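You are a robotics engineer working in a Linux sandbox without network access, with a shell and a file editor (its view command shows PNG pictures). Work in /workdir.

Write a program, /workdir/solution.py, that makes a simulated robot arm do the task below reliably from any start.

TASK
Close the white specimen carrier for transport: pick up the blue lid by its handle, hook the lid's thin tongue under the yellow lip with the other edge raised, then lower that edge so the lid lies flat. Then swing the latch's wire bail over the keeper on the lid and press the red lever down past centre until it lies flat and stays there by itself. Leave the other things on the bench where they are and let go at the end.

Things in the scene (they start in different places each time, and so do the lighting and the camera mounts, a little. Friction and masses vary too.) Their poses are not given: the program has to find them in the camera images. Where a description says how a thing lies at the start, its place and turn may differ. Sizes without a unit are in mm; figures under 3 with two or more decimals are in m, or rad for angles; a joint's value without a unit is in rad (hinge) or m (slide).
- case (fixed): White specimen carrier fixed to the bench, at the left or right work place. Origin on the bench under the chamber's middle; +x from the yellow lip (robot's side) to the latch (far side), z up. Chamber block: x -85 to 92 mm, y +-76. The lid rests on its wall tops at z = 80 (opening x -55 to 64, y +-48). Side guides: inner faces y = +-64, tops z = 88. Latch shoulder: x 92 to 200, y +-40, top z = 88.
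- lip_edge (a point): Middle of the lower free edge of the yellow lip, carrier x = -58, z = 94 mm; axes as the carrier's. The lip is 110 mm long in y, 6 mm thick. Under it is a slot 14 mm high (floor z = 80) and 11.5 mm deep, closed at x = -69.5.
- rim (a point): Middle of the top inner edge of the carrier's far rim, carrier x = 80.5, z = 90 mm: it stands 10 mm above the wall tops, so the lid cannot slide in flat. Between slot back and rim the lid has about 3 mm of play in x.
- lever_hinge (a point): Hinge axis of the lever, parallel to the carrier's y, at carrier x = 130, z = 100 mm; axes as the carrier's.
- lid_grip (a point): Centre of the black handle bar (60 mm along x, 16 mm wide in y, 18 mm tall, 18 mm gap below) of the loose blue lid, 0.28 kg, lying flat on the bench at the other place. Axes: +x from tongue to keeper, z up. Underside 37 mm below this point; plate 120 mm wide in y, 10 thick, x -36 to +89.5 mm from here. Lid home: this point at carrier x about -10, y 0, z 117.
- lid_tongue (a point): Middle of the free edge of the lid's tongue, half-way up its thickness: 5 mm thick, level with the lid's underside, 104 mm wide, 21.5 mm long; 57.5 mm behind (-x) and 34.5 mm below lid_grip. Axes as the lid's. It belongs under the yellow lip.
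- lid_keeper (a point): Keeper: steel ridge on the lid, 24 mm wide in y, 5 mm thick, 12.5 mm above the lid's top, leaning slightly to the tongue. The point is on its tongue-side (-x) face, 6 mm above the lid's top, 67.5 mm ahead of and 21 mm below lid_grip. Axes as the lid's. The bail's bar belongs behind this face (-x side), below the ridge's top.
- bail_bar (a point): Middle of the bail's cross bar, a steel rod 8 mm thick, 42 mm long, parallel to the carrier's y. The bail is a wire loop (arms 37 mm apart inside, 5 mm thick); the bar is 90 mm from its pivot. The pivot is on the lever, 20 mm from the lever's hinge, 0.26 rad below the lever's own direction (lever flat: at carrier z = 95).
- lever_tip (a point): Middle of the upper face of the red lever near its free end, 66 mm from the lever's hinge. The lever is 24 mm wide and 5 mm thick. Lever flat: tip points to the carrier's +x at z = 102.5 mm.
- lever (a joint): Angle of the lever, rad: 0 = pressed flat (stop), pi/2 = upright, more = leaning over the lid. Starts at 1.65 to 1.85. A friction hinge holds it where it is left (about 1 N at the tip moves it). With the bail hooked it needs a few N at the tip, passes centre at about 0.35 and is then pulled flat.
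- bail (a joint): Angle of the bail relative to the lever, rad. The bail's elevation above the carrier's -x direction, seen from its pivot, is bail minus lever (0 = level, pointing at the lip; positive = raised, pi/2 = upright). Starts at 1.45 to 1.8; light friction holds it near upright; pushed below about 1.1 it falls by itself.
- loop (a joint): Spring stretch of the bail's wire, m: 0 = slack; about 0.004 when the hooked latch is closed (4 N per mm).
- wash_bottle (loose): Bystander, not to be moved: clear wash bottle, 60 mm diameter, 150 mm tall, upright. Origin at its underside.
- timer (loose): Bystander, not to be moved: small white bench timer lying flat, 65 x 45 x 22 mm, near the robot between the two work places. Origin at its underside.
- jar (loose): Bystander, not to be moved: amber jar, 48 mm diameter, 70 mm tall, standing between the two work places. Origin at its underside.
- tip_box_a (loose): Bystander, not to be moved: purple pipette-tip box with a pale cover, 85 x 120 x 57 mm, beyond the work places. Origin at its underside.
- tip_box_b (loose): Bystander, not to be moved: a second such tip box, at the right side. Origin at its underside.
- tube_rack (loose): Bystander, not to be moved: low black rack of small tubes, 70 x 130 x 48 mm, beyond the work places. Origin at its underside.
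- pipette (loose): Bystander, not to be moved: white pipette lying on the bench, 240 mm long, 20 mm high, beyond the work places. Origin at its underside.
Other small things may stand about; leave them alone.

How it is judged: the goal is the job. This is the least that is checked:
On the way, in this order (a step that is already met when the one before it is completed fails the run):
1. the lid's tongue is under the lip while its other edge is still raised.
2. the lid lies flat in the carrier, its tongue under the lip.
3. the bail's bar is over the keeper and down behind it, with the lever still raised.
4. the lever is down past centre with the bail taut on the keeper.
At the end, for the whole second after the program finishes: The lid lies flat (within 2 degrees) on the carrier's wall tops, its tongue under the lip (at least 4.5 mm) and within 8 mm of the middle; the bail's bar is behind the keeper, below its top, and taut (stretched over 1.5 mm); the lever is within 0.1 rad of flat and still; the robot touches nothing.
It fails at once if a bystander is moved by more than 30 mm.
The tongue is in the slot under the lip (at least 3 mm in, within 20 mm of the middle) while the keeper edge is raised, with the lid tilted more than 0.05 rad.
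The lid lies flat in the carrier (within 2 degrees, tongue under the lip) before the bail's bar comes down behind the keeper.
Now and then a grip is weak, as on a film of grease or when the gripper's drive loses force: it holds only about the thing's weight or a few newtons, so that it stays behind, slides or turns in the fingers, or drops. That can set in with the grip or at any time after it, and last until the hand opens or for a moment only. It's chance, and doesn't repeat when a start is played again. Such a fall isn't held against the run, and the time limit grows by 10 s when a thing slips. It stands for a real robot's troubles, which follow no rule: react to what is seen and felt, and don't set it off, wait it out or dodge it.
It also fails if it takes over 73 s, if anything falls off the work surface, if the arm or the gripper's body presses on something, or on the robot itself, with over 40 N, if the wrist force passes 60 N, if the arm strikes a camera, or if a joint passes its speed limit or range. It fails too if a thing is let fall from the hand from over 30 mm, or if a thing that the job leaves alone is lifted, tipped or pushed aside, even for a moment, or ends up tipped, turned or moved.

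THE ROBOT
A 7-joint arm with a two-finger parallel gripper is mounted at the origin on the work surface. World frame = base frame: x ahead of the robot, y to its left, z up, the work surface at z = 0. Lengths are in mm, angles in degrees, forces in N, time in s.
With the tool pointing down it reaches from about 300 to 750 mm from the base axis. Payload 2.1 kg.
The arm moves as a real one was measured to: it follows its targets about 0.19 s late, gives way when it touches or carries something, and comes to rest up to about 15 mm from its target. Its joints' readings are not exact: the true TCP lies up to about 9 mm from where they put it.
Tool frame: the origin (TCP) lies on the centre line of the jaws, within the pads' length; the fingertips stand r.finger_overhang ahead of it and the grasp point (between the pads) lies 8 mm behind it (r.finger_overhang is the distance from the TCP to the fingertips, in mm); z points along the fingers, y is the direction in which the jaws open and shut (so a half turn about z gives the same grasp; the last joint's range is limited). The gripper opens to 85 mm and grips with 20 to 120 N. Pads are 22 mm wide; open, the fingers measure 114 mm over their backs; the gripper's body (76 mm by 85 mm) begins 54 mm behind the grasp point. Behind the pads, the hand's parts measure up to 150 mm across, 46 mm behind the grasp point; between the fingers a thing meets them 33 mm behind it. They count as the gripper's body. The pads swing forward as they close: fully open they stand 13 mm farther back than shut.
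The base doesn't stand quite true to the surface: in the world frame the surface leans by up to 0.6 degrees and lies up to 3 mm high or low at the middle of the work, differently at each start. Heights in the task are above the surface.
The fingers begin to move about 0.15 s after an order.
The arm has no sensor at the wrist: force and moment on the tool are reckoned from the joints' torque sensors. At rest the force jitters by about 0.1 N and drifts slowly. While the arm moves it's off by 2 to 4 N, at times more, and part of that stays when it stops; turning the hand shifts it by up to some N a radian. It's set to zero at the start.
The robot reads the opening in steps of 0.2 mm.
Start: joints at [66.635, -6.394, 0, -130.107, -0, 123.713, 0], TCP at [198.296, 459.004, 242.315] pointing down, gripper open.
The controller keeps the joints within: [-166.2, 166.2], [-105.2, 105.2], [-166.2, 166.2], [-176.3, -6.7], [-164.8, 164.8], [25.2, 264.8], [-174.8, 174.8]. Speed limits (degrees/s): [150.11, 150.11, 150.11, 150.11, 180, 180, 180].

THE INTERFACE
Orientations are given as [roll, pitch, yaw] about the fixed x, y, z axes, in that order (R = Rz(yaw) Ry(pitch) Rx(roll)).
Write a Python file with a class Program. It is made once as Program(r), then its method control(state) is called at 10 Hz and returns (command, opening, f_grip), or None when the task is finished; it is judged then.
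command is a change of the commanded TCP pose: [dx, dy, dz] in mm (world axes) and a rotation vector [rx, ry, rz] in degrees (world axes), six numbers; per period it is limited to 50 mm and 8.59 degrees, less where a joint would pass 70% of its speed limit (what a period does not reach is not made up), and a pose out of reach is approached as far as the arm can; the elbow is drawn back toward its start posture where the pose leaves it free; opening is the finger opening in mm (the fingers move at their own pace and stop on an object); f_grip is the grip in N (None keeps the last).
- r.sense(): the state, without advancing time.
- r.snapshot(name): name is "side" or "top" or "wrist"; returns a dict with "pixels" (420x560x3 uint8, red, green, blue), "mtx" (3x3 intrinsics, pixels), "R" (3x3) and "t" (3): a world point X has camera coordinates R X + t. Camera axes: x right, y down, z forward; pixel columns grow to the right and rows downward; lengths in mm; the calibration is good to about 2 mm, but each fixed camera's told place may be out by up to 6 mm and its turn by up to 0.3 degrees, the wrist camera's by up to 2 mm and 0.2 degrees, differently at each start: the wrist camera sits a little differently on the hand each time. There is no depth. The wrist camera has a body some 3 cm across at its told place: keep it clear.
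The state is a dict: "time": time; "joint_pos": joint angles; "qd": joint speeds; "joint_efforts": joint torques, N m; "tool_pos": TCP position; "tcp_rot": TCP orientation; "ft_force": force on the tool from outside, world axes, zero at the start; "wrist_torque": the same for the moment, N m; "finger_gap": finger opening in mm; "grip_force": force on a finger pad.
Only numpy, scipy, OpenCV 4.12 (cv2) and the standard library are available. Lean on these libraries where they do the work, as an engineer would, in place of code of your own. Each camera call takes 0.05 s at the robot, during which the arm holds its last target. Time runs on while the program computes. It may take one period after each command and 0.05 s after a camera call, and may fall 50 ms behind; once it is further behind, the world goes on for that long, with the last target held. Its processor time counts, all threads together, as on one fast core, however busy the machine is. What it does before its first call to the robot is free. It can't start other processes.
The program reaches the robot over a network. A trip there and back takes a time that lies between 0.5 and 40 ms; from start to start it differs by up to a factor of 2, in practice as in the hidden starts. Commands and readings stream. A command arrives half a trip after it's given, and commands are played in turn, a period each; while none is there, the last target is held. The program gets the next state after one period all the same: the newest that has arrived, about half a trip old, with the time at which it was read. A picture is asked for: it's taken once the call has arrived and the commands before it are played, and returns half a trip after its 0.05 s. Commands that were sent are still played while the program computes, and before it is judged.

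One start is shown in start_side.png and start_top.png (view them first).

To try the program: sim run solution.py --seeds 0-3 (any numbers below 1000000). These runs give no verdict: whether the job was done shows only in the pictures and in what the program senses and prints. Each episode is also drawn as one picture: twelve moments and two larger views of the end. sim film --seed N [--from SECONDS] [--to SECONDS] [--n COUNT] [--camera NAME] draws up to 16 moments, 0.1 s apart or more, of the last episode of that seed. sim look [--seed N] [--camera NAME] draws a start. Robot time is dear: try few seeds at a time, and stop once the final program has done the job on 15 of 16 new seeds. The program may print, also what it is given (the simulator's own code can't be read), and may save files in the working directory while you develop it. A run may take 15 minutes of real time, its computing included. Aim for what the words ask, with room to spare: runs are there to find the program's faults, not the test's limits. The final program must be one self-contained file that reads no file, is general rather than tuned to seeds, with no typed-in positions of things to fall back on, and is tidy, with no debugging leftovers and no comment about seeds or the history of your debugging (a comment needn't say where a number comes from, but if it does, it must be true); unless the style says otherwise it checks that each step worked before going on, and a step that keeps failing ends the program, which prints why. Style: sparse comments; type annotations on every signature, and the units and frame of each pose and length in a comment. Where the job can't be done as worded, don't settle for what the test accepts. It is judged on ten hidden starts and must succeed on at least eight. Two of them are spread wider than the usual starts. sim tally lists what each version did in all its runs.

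```bash
cd /workdir; ls -la; sim --help; nproc; python3 -c "import scipy,cv2;print(scipy.__version__,cv2.__version__)"
```

View /workdir/start_side.png

View /workdir/start_top.png

```text
total 572
drwxr-xr-x  3 agent agent   4096 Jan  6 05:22 .
drwxr-xr-x 23 root  root    4096 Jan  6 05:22 ..
drwxr-xr-x  2 agent agent   4096 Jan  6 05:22 pics
-rw-r--r--  1 agent agent 288006 Jan  1  1970 start_side.png
-rw-r--r--  1 agent agent 281508 Jan  1  1970 start_top.png
usage: sim [-h] {run,look,film,tally} ...

positional arguments:
  {run,look,film,tally}

options:
  -h, --help            show this help message and exit
4
1.16.1 4.12.0
```

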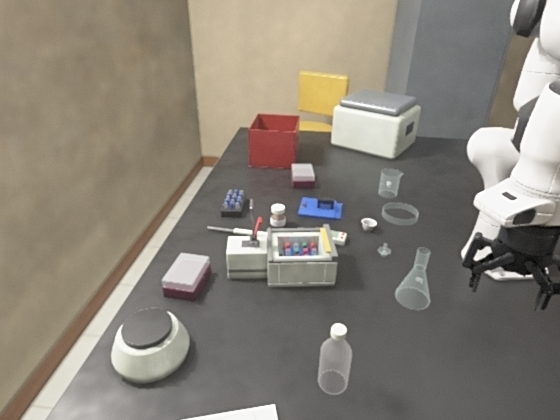

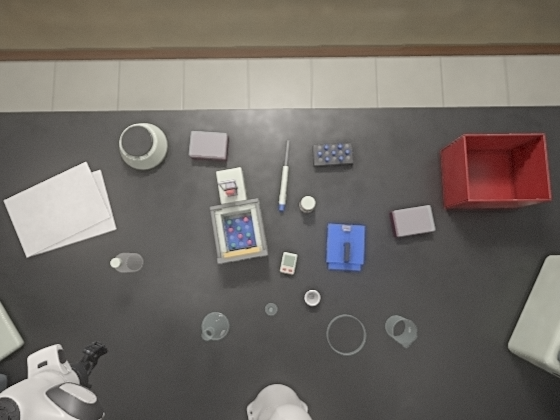

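```bash
cd /workdir; for c in run look film tally; do sim $c --help; done; ls pics; sim look --seed 1 --camera wrist; sim look --seed 1; ls pics
```

```text
usage: sim run [-h] [--seeds SEEDS] [--film] program

positional arguments:
  program

options:
  -h, --help     show this help message and exit
  --seeds SEEDS
  --film
usage: sim look [-h] [--seed SEED] [--camera CAMERA]

options:
  -h, --help       show this help message and exit
  --seed SEED
  --camera CAMERA
usage: sim film [-h] [--seed SEED] [--from START] [--to STOP] [--n N]
                [--camera CAMERA]

options:
  -h, --help       show this help message and exit
  --seed SEED
  --from START
  --to STOP
  --n N
  --camera CAMERA
usage: sim tally [-h] [program]

positional arguments:
  program

options:
  -h, --help  show this help message and exit
picture: /workdir/pics/look_1.png
picture: /workdir/pics/look_2.png
look_1.png
look_2.png
```

View /workdir/pics/look_1.png

View /workdir/pics/look_2.png

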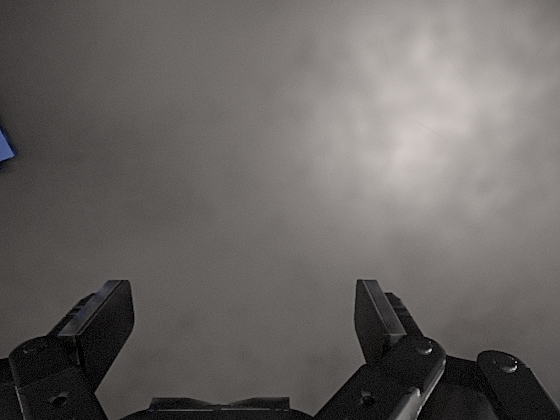

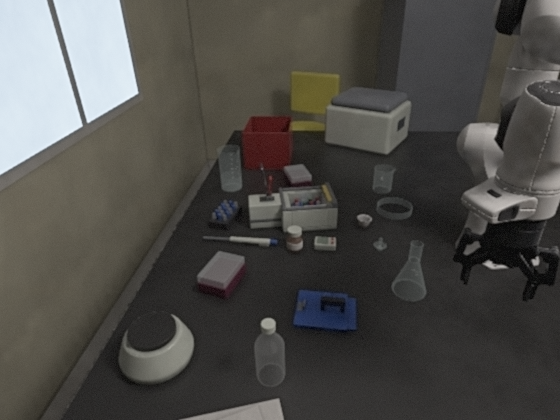

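```bash
cd /workdir; mkdir -p dev; cat > dev/p0.py <<'E'
import numpy as np, pickle, glob
class Program:
    def __init__(s,r):
        s.r=r
    def control(s,st):
        d={n:s.r.snapshot(n) for n in('side','top','wrist')}
        d['st']=st
        k=len(glob.glob('/workdir/dev/s0_*.pkl'))
        import hashlib
        h=hashlib.md5(d['top']['pixels'].tobytes()).hexdigest()[:4]
        pickle.dump(d,open(f'/workdir/dev/s0_{h}.pkl','wb'))
        np.set_printoptions(precision=3,suppress=True)
        print(h,st,s.r.finger_overhang,[a for a in dir(s.r) if a[0]!='_'])
        for n in('side','top','wrist'):
            print(n,d[n]['mtx'][0],d[n]['R'],-d[n]['R'].T@d[n]['t'])
        return None
E
time sim run dev/p0.py --seeds 0-7 > dev/o0.txt; head -60 dev/o0.txt; ls dev pics
```

```text
seed 0: ran (1.52 s)
  peaks (forces smoothed over 0.04 s; joint_speed as a share of its limit): {'wrist_N': 0.03, 'joint_speed': 0.0}
  printed:
    b951 {'time': 0.0, 'joint_pos': array([  66.635,   -6.277,    0.   , -130.128,   -0.   ,  123.722,
              0.   ]), 'qd': array([-0.196, -0.097, -0.191, -0.041,  0.078,  0.293,  0.032]), 'joint_efforts': array([ -0.117, -27.101,  -0.18 ,  23.1  ,   0.659,   2.453,   0.08 ]), 'tool_pos': array([198.177, 458.733, 241.139]), 'tcp_rot': array([180.   ,   0.129,  66.635]), 'ft_force': array([0., 0., 0.]), 'wrist_torque': array([-0.002, -0.001, -0.003]), 'grip_force': 0.0, 'finger_gap': 85.491} 11.0 ['PlanningError', 'finger_overhang', 'sense', 'snapshot']
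    side [385.994   0.    283.043] [[-0.994 -0.107  0.017]
     [-0.067  0.482 -0.873]
     [ 0.085 -0.869 -0.487]] [502.4   976.539 698.107]
    top [388.927   0.    279.881] [[-0.007 -1.    -0.004]
     [-0.992  0.008 -0.128]
     [ 0.128  0.003 -0.992]] [ 452.701  -24.958 1275.218]
    wrist [377.816   0.    276.078] [[-0.918  0.396  0.001]
     [ 0.379  0.879  0.289]
     [ 0.114  0.265 -0.957]] [159.244 395.816 373.174]
seed 1: ran (1.52 s)
  peaks (forces smoothed over 0.04 s; joint_speed as a share of its limit): {'wrist_N': 0.03, 'joint_speed': 0.0}
  printed:
    ea17 {'time': 0.0, 'joint_pos': array([  66.635,   -6.275,    0.   , -130.128,    0.   ,  123.723,
             -0.   ]), 'qd': array([-0.169,  0.013,  0.232,  0.188,  0.124,  0.155,  0.079]), 'joint_efforts': array([ -0.252, -26.82 ,  -0.312,  23.241,   0.708,   2.492,   0.079]), 'tool_pos': array([198.179, 458.736, 241.126]), 'tcp_rot': array([-180.   ,    0.13 ,   66.635]), 'ft_force': array([0., 0., 0.]), 'wrist_torque': array([ 0.003, -0.008,  0.002]), 'grip_force': 0.0, 'finger_gap': 85.491} 11.0 ['PlanningError', 'finger_overhang', 'sense', 'snapshot']
    side [385.994   0.    283.043] [[-0.997 -0.082 -0.011]
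     [-0.031  0.489 -0.872]
     [ 0.077 -0.869 -0.489]] [507.681 995.125 704.365]
    top [388.927   0.    279.881] [[-0.02  -1.    -0.003]
     [-0.991  0.02  -0.129]
     [ 0.129  0.    -0.992]] [ 445.695   -6.578 1294.76 ]
    wrist [377.816   0.    276.078] [[-0.918  0.396  0.001]
     [ 0.379  0.879  0.289]
     [ 0.114  0.265 -0.957]] [159.245 395.82  373.167]
seed 2: ran (1.51 s)
  peaks (forces smoothed over 0.04 s; joint_speed as a share of its limit): {'wrist_N': 0.03, 'joint_speed': 0.0}
  printed:
    4ccf {'time': 0.0, 'joint_pos': array([  66.635,   -6.277,    0.   , -130.128,   -0.   ,  123.723,
              0.   ]), 'qd': array([ 0.127,  0.064,  0.105, -0.169,  0.083,  0.043,  0.008]), 'joint_efforts': array([ -0.084, -27.148,  -0.195,  23.082,   0.673,   2.452,   0.023]), 'tool_pos': array([198.175, 458.738, 241.14 ]), 'tcp_rot': array([180.   ,   0.128,  66.636]), 'ft_force': array([0., 0., 0.]), 'wrist_torque': array([ 0.001,  0.004, -0.002]), 'grip_force': 0.0, 'finger_gap': 85.491} 11.0 ['PlanningError', 'finger_overhang', 'sense', 'snapshot']
    side [385.994   0.    283.043] [[-0.993 -0.115  0.001]
     [-0.058  0.499 -0.865]
     [ 0.099 -0.859 -0.503]] [496.842 993.612 732.31 ]
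    top [388.927   0.    279.881] [[ 0.014 -1.     0.02 ]
     [-0.991 -0.017 -0.134]
     [ 0.134 -0.018 -0.991]] [ 444.119    0.658 1298.202]
    wrist [377.816   0.    276.078] [[-0.918  0.396  0.001]
     [ 0.379  0.879  0.289]
     [ 0.114  0.265 -0.957]] [159.241 395.817 373.179]
seed 3: ran (1.51 s)
  peaks (forces smoothed over 0.04 s; joint_speed as a share of its limit): {'wrist_N': 0.05, 'joint_speed': 0.0}
  printed:
    078b {'time': 0.0, 'joint_pos': array([  66.635,   -6.277,   -0.   , -130.128,    0.   ,  123.723,
              0.   ]), 'qd': array([ 0.016,  0.112, -0.035, -0.105,  0.003, -0.135,  0.014]), 'joint_efforts': array([  0.213, -27.112,   0.099,  23.038,   0.675,   2.483,   0.09 ]), 'tool_pos': array([198.177, 458.736, 241.139]), 'tcp_rot': array([-180.   ,    0.129,   66.635]), 'ft_force': array([0., 0., 0.]), 'wrist_torque': array([-0.002, -0.003, -0.005]), 'grip_force': 0.0, 'finger_gap': 85.491} 11.0 ['PlanningError', 'finger_overhang', 'sense', 'snapshot']
    side [385.994   0.    283.043] [[-0.995 -0.103 -0.002]
     [-0.046  0.457 -0.888]
     [ 0.092 -0.883 -0.459]] [ 474.976 1002.278  690.063]
    top [388.927   0.    279.881] [[ 0.023 -1.    -0.01 ]
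     [-0.993 -0.022 -0.112]
     [ 0.112  0.013 -0.994]] [ 446.551  -10.867 1296.14 ]
    wrist [377.816   0.    276.078] [[-0.918  0.396  0.001]
     [ 0.379  0.879  0.289]
     [ 0.114  0.265 -0.957]] [159.243 395.816 373.176]
seed 4: ran (1.52 s)
  peaks (forces smoothed over 0.04 s; joint_speed as a share of its limit): {'wrist_N': 0.04, 'joint_speed': 0.0}
  printed:
    a11b {'time': 0.0, 'joint_pos': array([  66.635,   -6.275,    0.   , -130.127,    0.   ,  123.723,
dev:
o0.txt
p0.py
s0_078b.pkl
s0_4ccf.pkl
s0_5398.pkl
s0_56f0.pkl
s0_8526.pkl
s0_a11b.pkl
s0_b951.pkl
s0_ea17.pkl

pics:
look_1.png
look_2.png

real	0m13.543s
user	0m0.022s
sys	0m0.012s
```

```bash
cd /workdir; grep -E "^    [0-9a-f]{4} " dev/o0.txt | cut -c1-10; tail -5 dev/o0.txt; cat > dev/m0.py <<'E'
import pickle,glob,cv2,numpy as np,re
hs=re.findall(r'^    ([0-9a-f]{4}) ',open('dev/o0.txt').read(),re.M)
ims=[cv2.resize(pickle.load(open(f'dev/s0_{h}.pkl','rb'))['top']['pixels'][120:330,140:420,::-1],None,fx=1.75,fy=1.75,interpolation=cv2.INTER_CUBIC) for h in hs]
cv2.imwrite('dev/m.png',np.vstack([np.hstack(ims[:4]),np.hstack(ims[4:])]))
E
python3 dev/m0.py
```

View /workdir/dev/m.png

```text
    b951 {
    ea17 {
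    4ccf {
    078b {
    a11b {
    8526 {
    56f0 {
    5398 {
     [ 0.145  0.025 -0.989]] [ 425.784  -27.092 1278.21 ]
    wrist [377.816   0.    276.078] [[-0.918  0.396  0.001]
     [ 0.379  0.879  0.289]
     [ 0.114  0.265 -0.957]] [159.243 395.814 373.179]
8 run
```

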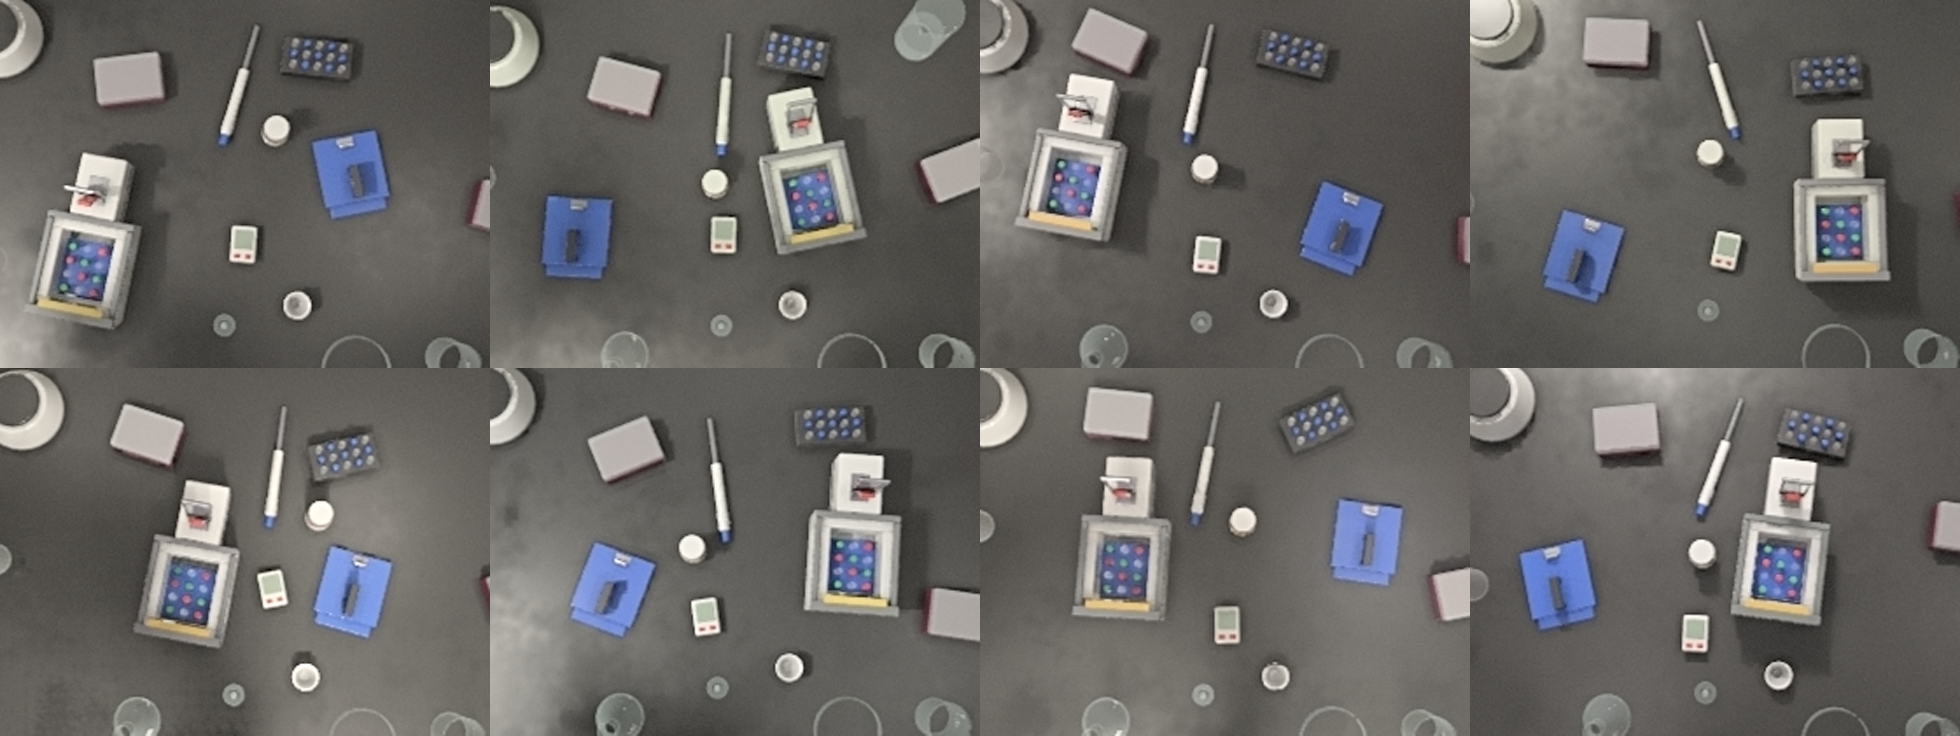

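```bash
cd /workdir; cat > dev/c0.py <<'E'
import pickle,glob,cv2,numpy as np,re
np.set_printoptions(precision=1,suppress=True)
hs=re.findall(r'^    ([0-9a-f]{4}) ',open('dev/o0.txt').read(),re.M)
def bp(s,uv,z):
    d=np.c_[uv,np.ones(len(uv))]@np.linalg.inv(s['mtx']).T@s['R']; c=-s['R'].T@s['t']
    return c+d*((z-c[2])/d[:,2:])
for h in hs:
    D=pickle.load(open(f'dev/s0_{h}.pkl','rb'));s=D['top']
    hsv=cv2.cvtColor(s['pixels'],cv2.COLOR_RGB2HSV)
    print(h)
    for n,lo,hi,z,mn in(('blue',(100,100,60),(125,255,255),10,200),('yel',(15,70,90),(35,255,255),100,30),('red',(0,90,70),(8,255,255),140,8)):
        m=cv2.inRange(hsv,lo,hi)
        if n=='red': m|=cv2.inRange(hsv,(172,90,70),(180,255,255))
        k,l,stt,c=cv2.connectedComponentsWithStats(m)
        for i in range(1,k):
            if stt[i,4]>mn:
                p=bp(s,np.argwhere(l==i)[:,::-1],z)
                if not(250<p[:,0].mean()<850 and abs(p[:,1].mean())<450):continue
                print('  ',n,stt[i,4],p.mean(0),np.array(cv2.minAreaRect(p[:,:2].astype('f4'))[1]),np.median(hsv[l==i],0))
print(D['wrist']['mtx'],D['top']['mtx'])
E
python3 dev/c0.py
```

```text
b951
   blue 1306 [ 581.2 -220.2   10. ] [144.4 121.8] [112. 124. 185.]
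   yel 205 [346.7 273.  100. ] [106.5  19.3] [ 22.  86. 188.]
   red 15 [525.8 244.3 140. ] [14.7 10.2] [  3.  99. 159.]
   red 14 [ 508.4 -399.6  140. ] [ 3.4 29.9] [172.5  94.   79. ]
ea17
   blue 280 [ 523.4 -140.7   10. ] [88.5 82.4] [110. 111. 146.]
   blue 1347 [465.9 294.7  10. ] [123.7 146.5] [112. 129. 154.]
   yel 189 [ 461.2 -154.4  100. ] [ 17.7 112.2] [ 23.  86. 197.]
   red 24 [ 651.5 -123.2  140. ] [12.2 20.4] [  2.5  95.  170. ]
4ccf
   blue 1410 [ 482.6 -241.6   10. ] [128.  151.3] [113. 131. 175.]
   yel 154 [485.3 263.  100. ] [109.2  14.8] [ 18.  84. 233.]
   red 11 [ 439.6 -422.3  140. ] [ 6.  17.6] [173.  92.  92.]
078b
   blue 245 [ 455.6 -227.4   10. ] [84.6 81.5] [111. 112. 129.]
   blue 1238 [394.6 251.3  10. ] [120.5 141. ] [112. 119. 179.]
   yel 175 [ 390.5 -224.6  100. ] [ 12. 109.] [ 19.  97. 210.]
   red 26 [ 579.8 -223.1  140. ] [12.  20.9] [  3. 105. 121.]
   red 31 [ 497.  -411.5  140. ] [39.   7.2] [173. 104.  76.]
a11b
   blue 1120 [ 487.6 -201.1   10. ] [108.7 134.7] [112. 112. 229.]
   blue 233 [493.4  96.2  10. ] [92.  65.3] [110. 114. 148.]
   yel 201 [421.  112.8 100. ] [106.5  18.9] [ 20.  93. 187.]
   red 18 [605.5  82.9 140. ] [10.8 14.9] [  2.   99.  174.5]
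   red 29 [ 484.1 -412.6  140. ] [45.9  5.7] [174.  96.  87.]
8526
   blue 345 [ 521.9 -234.3   10. ] [81.4 89.3] [111. 118. 152.]
   blue 1173 [483.2 208.2  10. ] [118.5 142.9] [112. 115. 219.]
   yel 194 [ 454.9 -225.2  100. ] [109.5  18.2] [ 23.   88.  227.5]
   red 21 [ 635.7 -243.2  140. ] [17.9  9.1] [  1.  99. 149.]
   red 19 [ 439.  -336.1  140. ] [ 4.3 41.3] [173.  95.  75.]
56f0
   blue 934 [ 585.6 -290.4   10. ] [105.4 131.8] [113. 107. 213.]
   yel 201 [462.7 162.6 100. ] [112.7  16.9] [ 20.  90. 220.]
   red 19 [655.7 158.5 140. ] [ 9.1 17.9] [  2.  97. 152.]
5398
   blue 1510 [487.9 293.2  10. ] [150.8 127.2] [112. 132. 206.]
   blue 492 [ 522.6 -113.1   10. ] [84.9 93.3] [113.  120.  163.5]
   yel 166 [ 456.3 -106.7  100. ] [103.2  15.7] [ 20.  89. 222.]
   red 30 [ 643.8 -129.1  140. ] [12.1 23.7] [  1.   98.5 171. ]
[[377.8   0.  276.1]
 [  0.  377.8 211.2]
 [  0.    0.    1. ]] [[388.9   0.  279.9]
 [  0.  388.9 208.8]
 [  0.    0.    1. ]]
```

```bash
cd /workdir; cat > dev/p1.py <<'E'
import numpy as np, pickle, cv2, hashlib
from scipy.spatial.transform import Rotation as Rot
np.set_printoptions(precision=1,suppress=True,linewidth=150)
def bp(s,uv,z):
    d=np.c_[uv,np.ones(len(uv))]@np.linalg.inv(s['mtx']).T@s['R']; c=-s['R'].T@s['t']
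    return c+d*((z-c[2])/d[:,2:])
def blob(s,lo,hi,z,size):
    m=cv2.inRange(cv2.cvtColor(s['pixels'],cv2.COLOR_RGB2HSV),lo,hi)
    k,l,stt,c=cv2.connectedComponentsWithStats(m);best=None
    for i in range(1,k):
        if stt[i,4]<50: continue
        p=bp(s,np.argwhere(l==i)[:,::-1],z)
        b=cv2.boxPoints(cv2.minAreaRect(p[:,:2].astype('f4')))
        e=sorted([b[1]-b[0],b[2]-b[1]],key=np.linalg.norm)
        sc=abs(np.linalg.norm(e[0])-size[0])+abs(np.linalg.norm(e[1])-size[1])
        if best is None or sc<best[0]: best=(sc,b.mean(0),e[1])
    return best[1:]
def down(yaw,p=0): return Rot.from_euler('z',yaw)*Rot.from_euler('y',-p,degrees=True)*Rot.from_euler('x',np.pi)
class Program:
    def __init__(s,r):
        s.r=r;s.g=s.run();s.open=85;s.log=[];s.sn={}
    def control(s,st):
        s.st=st
        c=next(s.g,None)
        if c is None:
            pickle.dump((s.log,s.sn),open(f'/workdir/dev/s1_{s.h}.pkl','wb'));return None
        s.log.append((st,s.p.copy(),s.R.as_matrix()))
        return c,s.open,60
    def step(s,p,R):
        c=np.r_[p-s.p,(R*s.R.inv()).as_rotvec(degrees=True)];s.p=p;s.R=R
        yield c
    def move(s,p,R,T,w=8):
        p0,R0=s.p,s.R;rv=(R*R0.inv()).as_rotvec();n=int(T*10)
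        for i in range(1,n+1):
            u=(1-np.cos(np.pi*i/n))/2
            yield from s.step(p0+(p-p0)*u,Rot.from_rotvec(rv*u)*R0)
        for i in range(w): yield np.zeros(6)
        print(round(s.st['time'],1),p,'err',s.st['tool_pos']-p,(Rot.from_euler('xyz',s.st['tcp_rot'],degrees=True)*R.inv()).as_rotvec(degrees=True),s.st['ft_force'],s.st['joint_pos'])
    def snap(s,n):
        s.sn[n]=(s.r.snapshot('wrist'),s.r.sense())
    def run(s):
        s.p=s.st['tool_pos'].copy();s.R=Rot.from_euler('xyz',s.st['tcp_rot'],degrees=True)
        top=s.r.snapshot('top');s.sn['top']=(top,s.st);s.snap('start')
        s.h=hashlib.md5(top['pixels'].tobytes()).hexdigest()[:4];print(s.h)
        lc,e=blob(top,(100,90,50),(125,255,255),10,(120,147));ly=np.arctan(e[1]/e[0])
        cc,e=blob(top,(15,60,90),(35,255,255),100,(15,110));cy=np.arctan(-e[0]/e[1])
        L=lambda x,y,z:np.r_[lc,0]+Rot.from_euler('z',ly).apply([x-16,y,z])
        C=lambda x,y,z:np.r_[cc,0]+Rot.from_euler('z',cy).apply([x+65,y,z])
        yield from s.move(C(20,0,270),down(cy),2.5);s.snap('c1')
        yield from s.move(C(-10,0,180),down(cy),1.2);s.snap('c2')
        yield from s.move(C(110,0,260),down(cy),1.5);s.snap('c3')
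        yield from s.move(L(0,0,240),down(ly),2.5);s.snap('l1')
        yield from s.move(L(0,0,130),down(ly),1.2);s.snap('l2')
        yield from s.move(L(0,0,75),down(ly),1.0);s.snap('l3')
        s.open=0
        for i in range(12): yield np.zeros(6);print(s.st['finger_gap'],end=' ')
        s.snap('l4')
E
sim run dev/p1.py --seeds 1-2
```

```text
seed 1: ran (17.9 s)
  peaks (forces smoothed over 0.04 s; joint_speed as a share of its limit): {'wrist_N': 0.98, 'joint_speed': 0.24}
  printed:
    029e
    3.4 [ 545.  -139.9  270. ] err [ 0.1 -0.7 -4. ] [-0.8 -0.8 -0.2] [-3.4  0.7  0.3] [   9.6    2.3  -24.1 -116.6    0.4  119.7  -25. ]
    5.5 [ 515.5 -145.4  180. ] err [-2.  -0.1 -0.7] [-0.4  1.  -0.5] [-2.2  0.1  1.7] [  -3.4    4.6  -12.3 -126.9    0.4  130.5  -26. ]
    7.9 [ 633.5 -123.5  260. ] err [-1.  -1.2 -3. ] [-0.7 -0.8  0.7] [-3.2 -0.2  0.5] [ -7.1  16.6  -4.4 -98.4   0.8 115.9 -22.8]
    11.3 [450.2 296.9 240. ] err [-3.6 -1.5 -0.2] [0.1 1.1 0.3] [-2.3  0.4 -0.4] [  21.9    0.2   11.3 -122.5    0.8  121.9   36.7]
    13.3 [450.2 296.9 130. ] err [-2.1 -1.1 -1.4] [-0.   1.1  0.3] [-3.5  0.7  1.1] [  27.6    9.9    5.6 -128.3   -0.6  137.2   37.6]
    15.2 [450.2 296.9  75. ] err [-2.5 -1.6 -0.8] [-0.   1.   0.2] [-3.1  0.9  0.5] [  30.1   16.     3.1 -129.4   -0.6  144.5   37.6]
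    85.077 82.593 69.34499999999998 54.855 39.537 23.805 8.073 0.0 0.0 0.0 0.0 0.0 
seed 2: ran (17.82 s)
  peaks (forces smoothed over 0.04 s; joint_speed as a share of its limit): {'wrist_N': 0.76, 'joint_speed': 0.25}
  printed:
    dff2
    3.4 [570.4 248.7 270. ] err [ 0.1 -1.5 -3.7] [-0.  -1.   0.7] [-0.1 -2.2  0.1] [  34.5   12.4  -11.8 -103.2    2.4  116.2   31.6]
    5.5 [540.9 254.1 180. ] err [-2.   0.2 -1.3] [0.1 1.  0.3] [-0.7 -1.1  0.7] [  30.3   14.3   -5.5 -113.4    2.3  126.8   33.7]
    7.9 [659.  232.5 260. ] err [-1.3  1.3 -2.9] [ 0.4 -0.7 -0.8] [-2.2 -1.1 -0.6] [ 22.4  27.   -3.7 -82.8   1.9 110.5  29.6]
    11.2 [ 468.5 -235.4  240. ] err [ 2.1  1.7 -2.6] [ 0.6  0.8 -0.8] [-1.  -1.9 -0.1] [ -12.9   -1.2  -13.5 -124.5   -0.1  122.3   -5.3]
    13.3 [ 468.5 -235.4  130. ] err [-2.2  0.4 -1.3] [-0.3  1.  -0.4] [-2.1 -1.7  0.9] [ -19.6    7.7   -6.9 -131.4    0.3  138.2   -6. ]
    15.2 [ 468.5 -235.4   75. ] err [-2.7  0.8 -0.6] [-0.3  1.  -0.4] [-1.7 -0.3  0.4] [ -22.7   14.    -3.7 -132.5    0.4  145.8   -6. ]
    85.077 81.55799999999999 68.103 53.61299999999999 38.294999999999995 22.355999999999998 6.8309999999999995 0.0 0.0 0.0 0.0 0.0 
seed 1 drawn, picture: /workdir/pics/film_10_1.png
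seed 2 drawn, picture: /workdir/pics/film_10_2.png
2 run
```

```bash
cd /workdir; cat > dev/m1.py <<'E'
import pickle,cv2,numpy as np,sys
for h in sys.argv[1:]:
    log,sn=pickle.load(open(f'dev/s1_{h}.pkl','rb'))
    ims=[cv2.resize(sn[k][0]['pixels'][...,::-1],None,fx=1.2,fy=1.2,interpolation=cv2.INTER_CUBIC) for k in('c1','c2','c3','l1','l2','l4')]
    cv2.imwrite(f'dev/m_{h}.png',np.vstack([np.hstack(ims[:3]),np.hstack(ims[3:])]))
E
python3 dev/m1.py 029e dff2
```

View /workdir/dev/m_029e.png

View /workdir/dev/m_dff2.png

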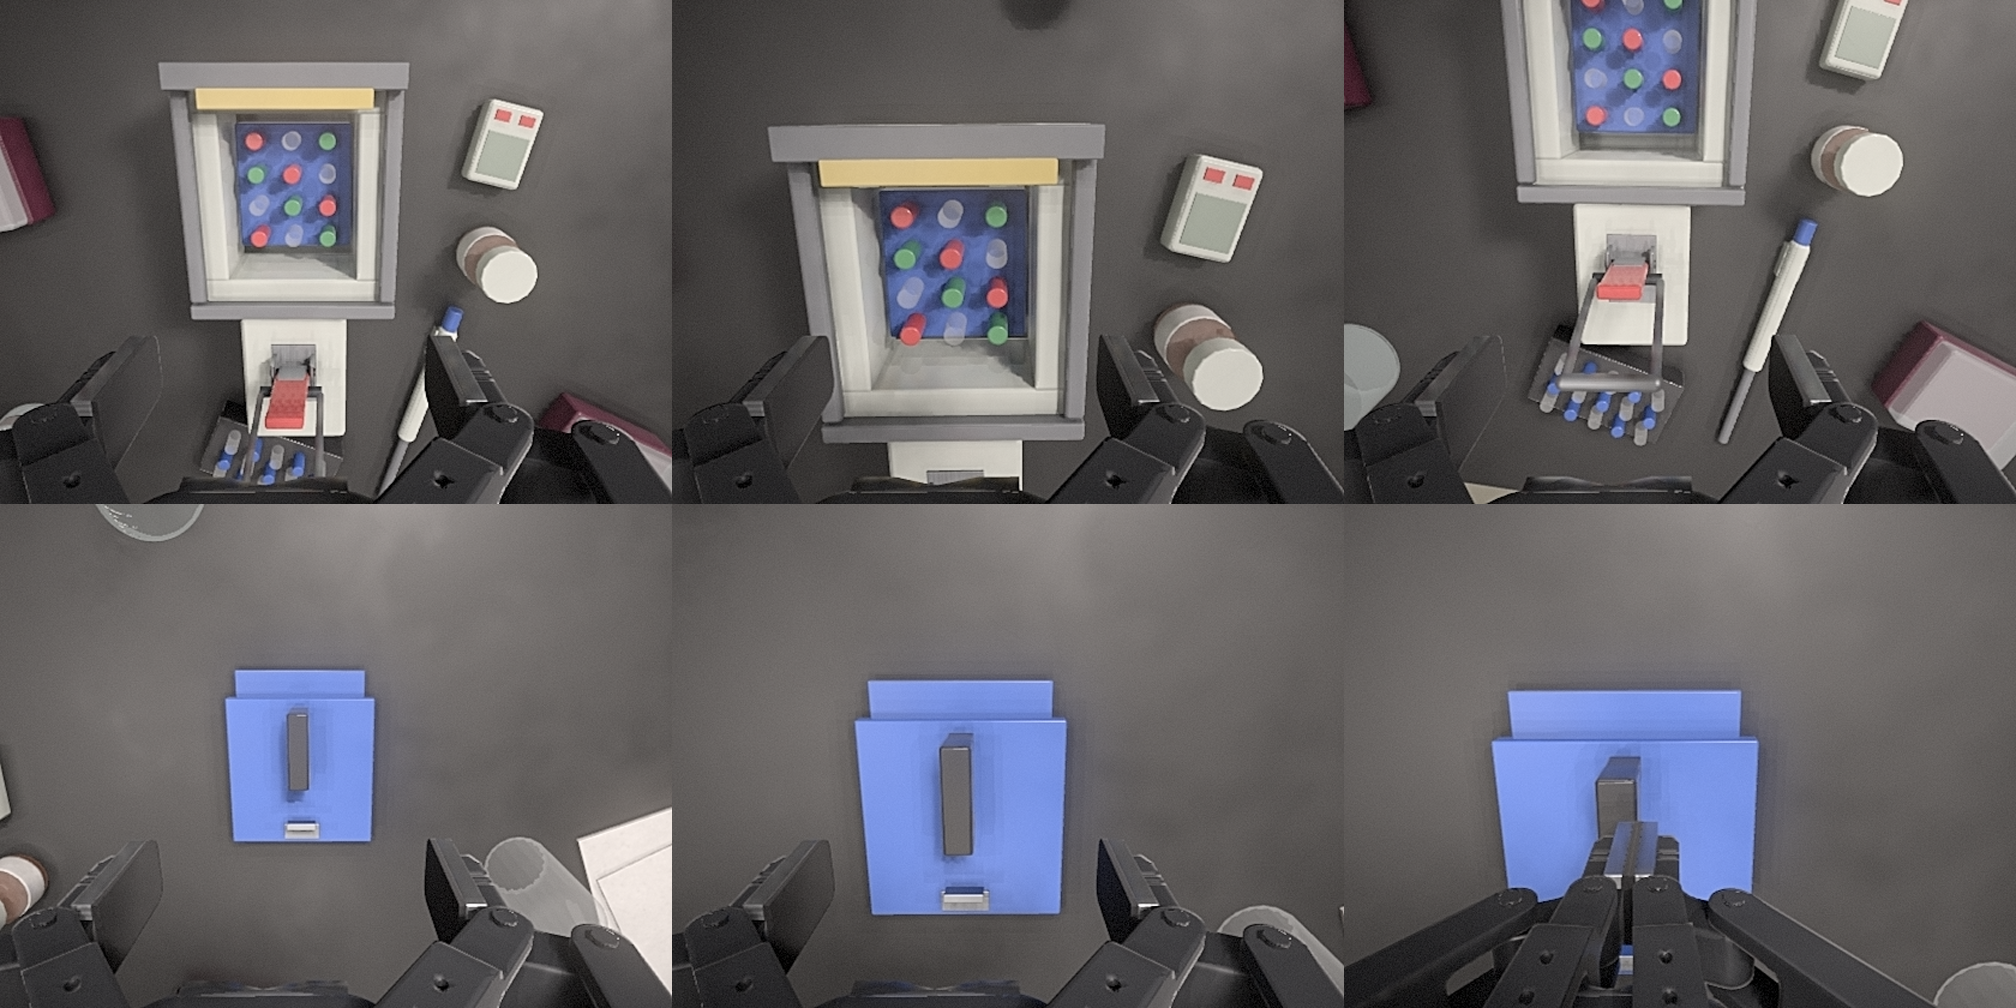

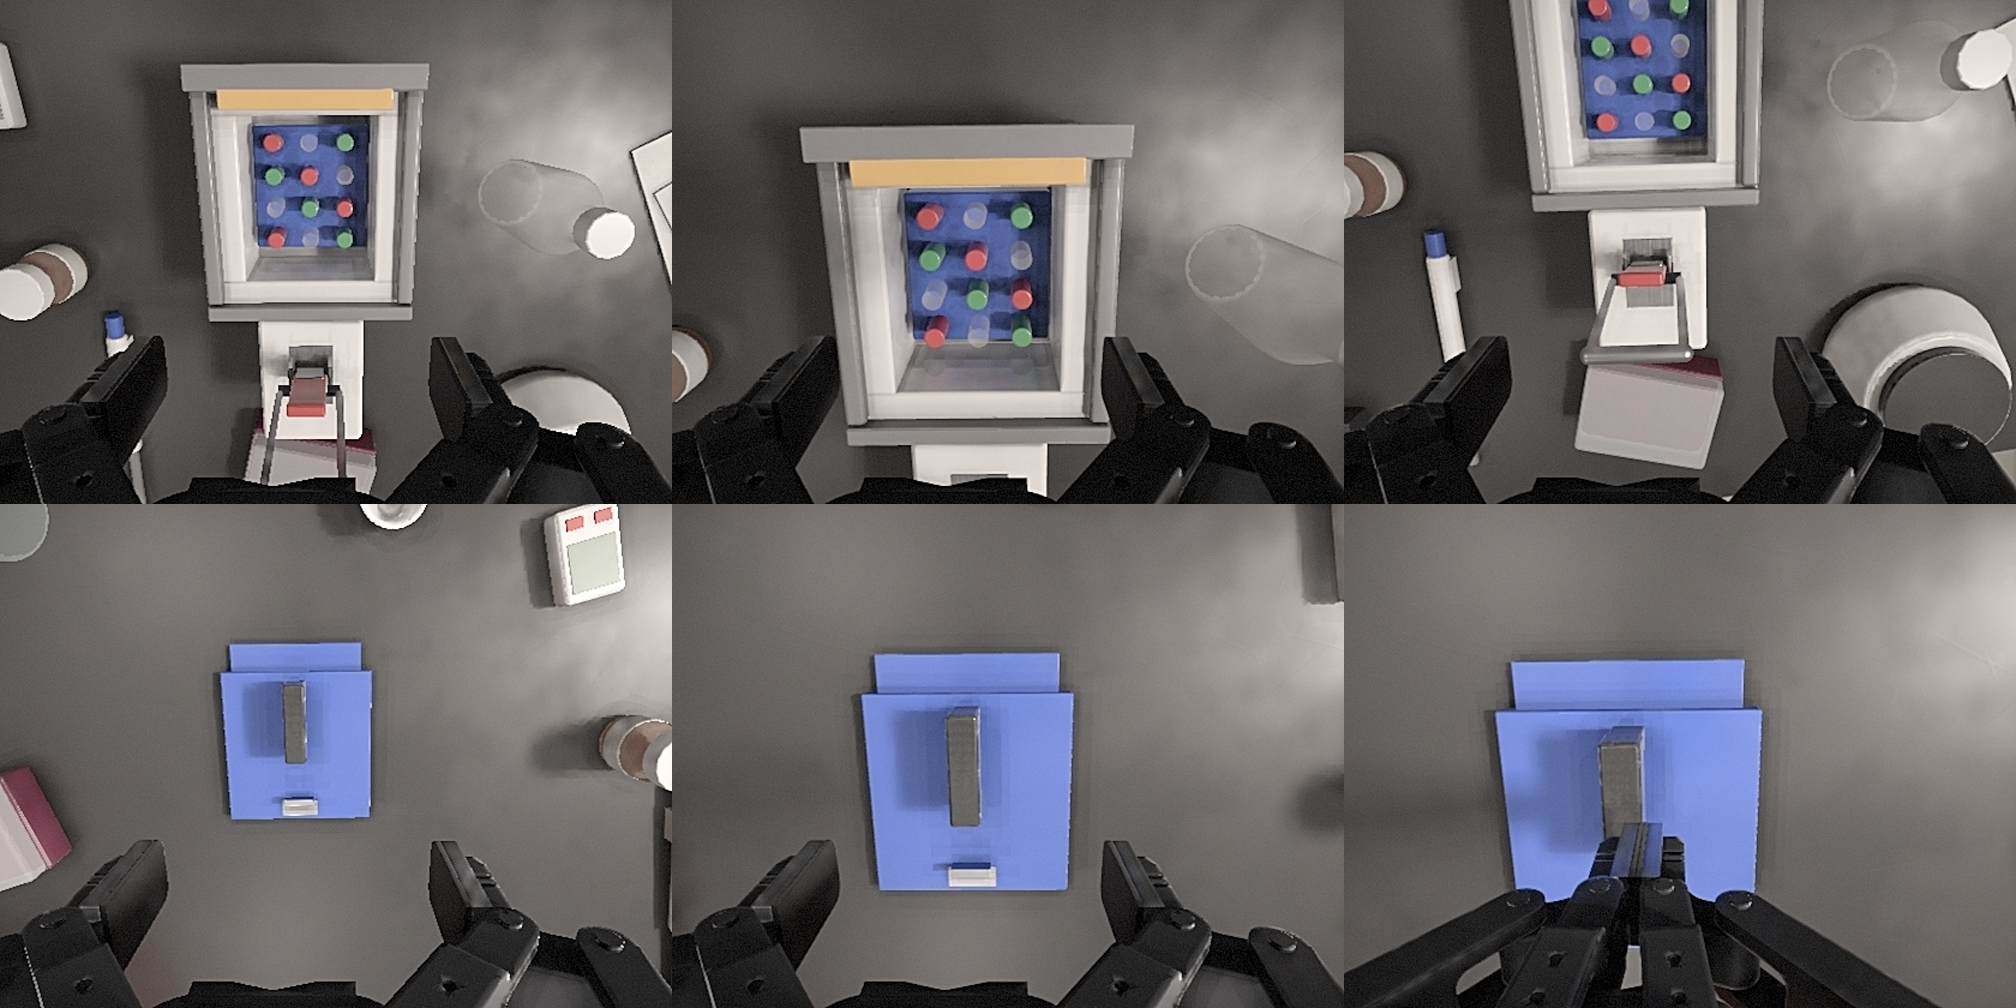

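```bash
cd /workdir; cat > dev/z.py <<'E'
import pickle,cv2,numpy as np,sys
a=[]
for h in('029e','dff2'):
    log,sn=pickle.load(open(f'dev/s1_{h}.pkl','rb'))
    a.append(np.hstack([cv2.resize(sn['c2'][0]['pixels'][90:400,70:400,::-1],None,fx=3,fy=3,interpolation=cv2.INTER_CUBIC)[:900],cv2.resize(sn['c3'][0]['pixels'][150:350,160:320,::-1],None,fx=4.5,fy=4.5,interpolation=cv2.INTER_CUBIC)]))
cv2.imwrite('dev/m.png',np.vstack(a))
E
python3 dev/z.py
```

View /workdir/dev/m.png

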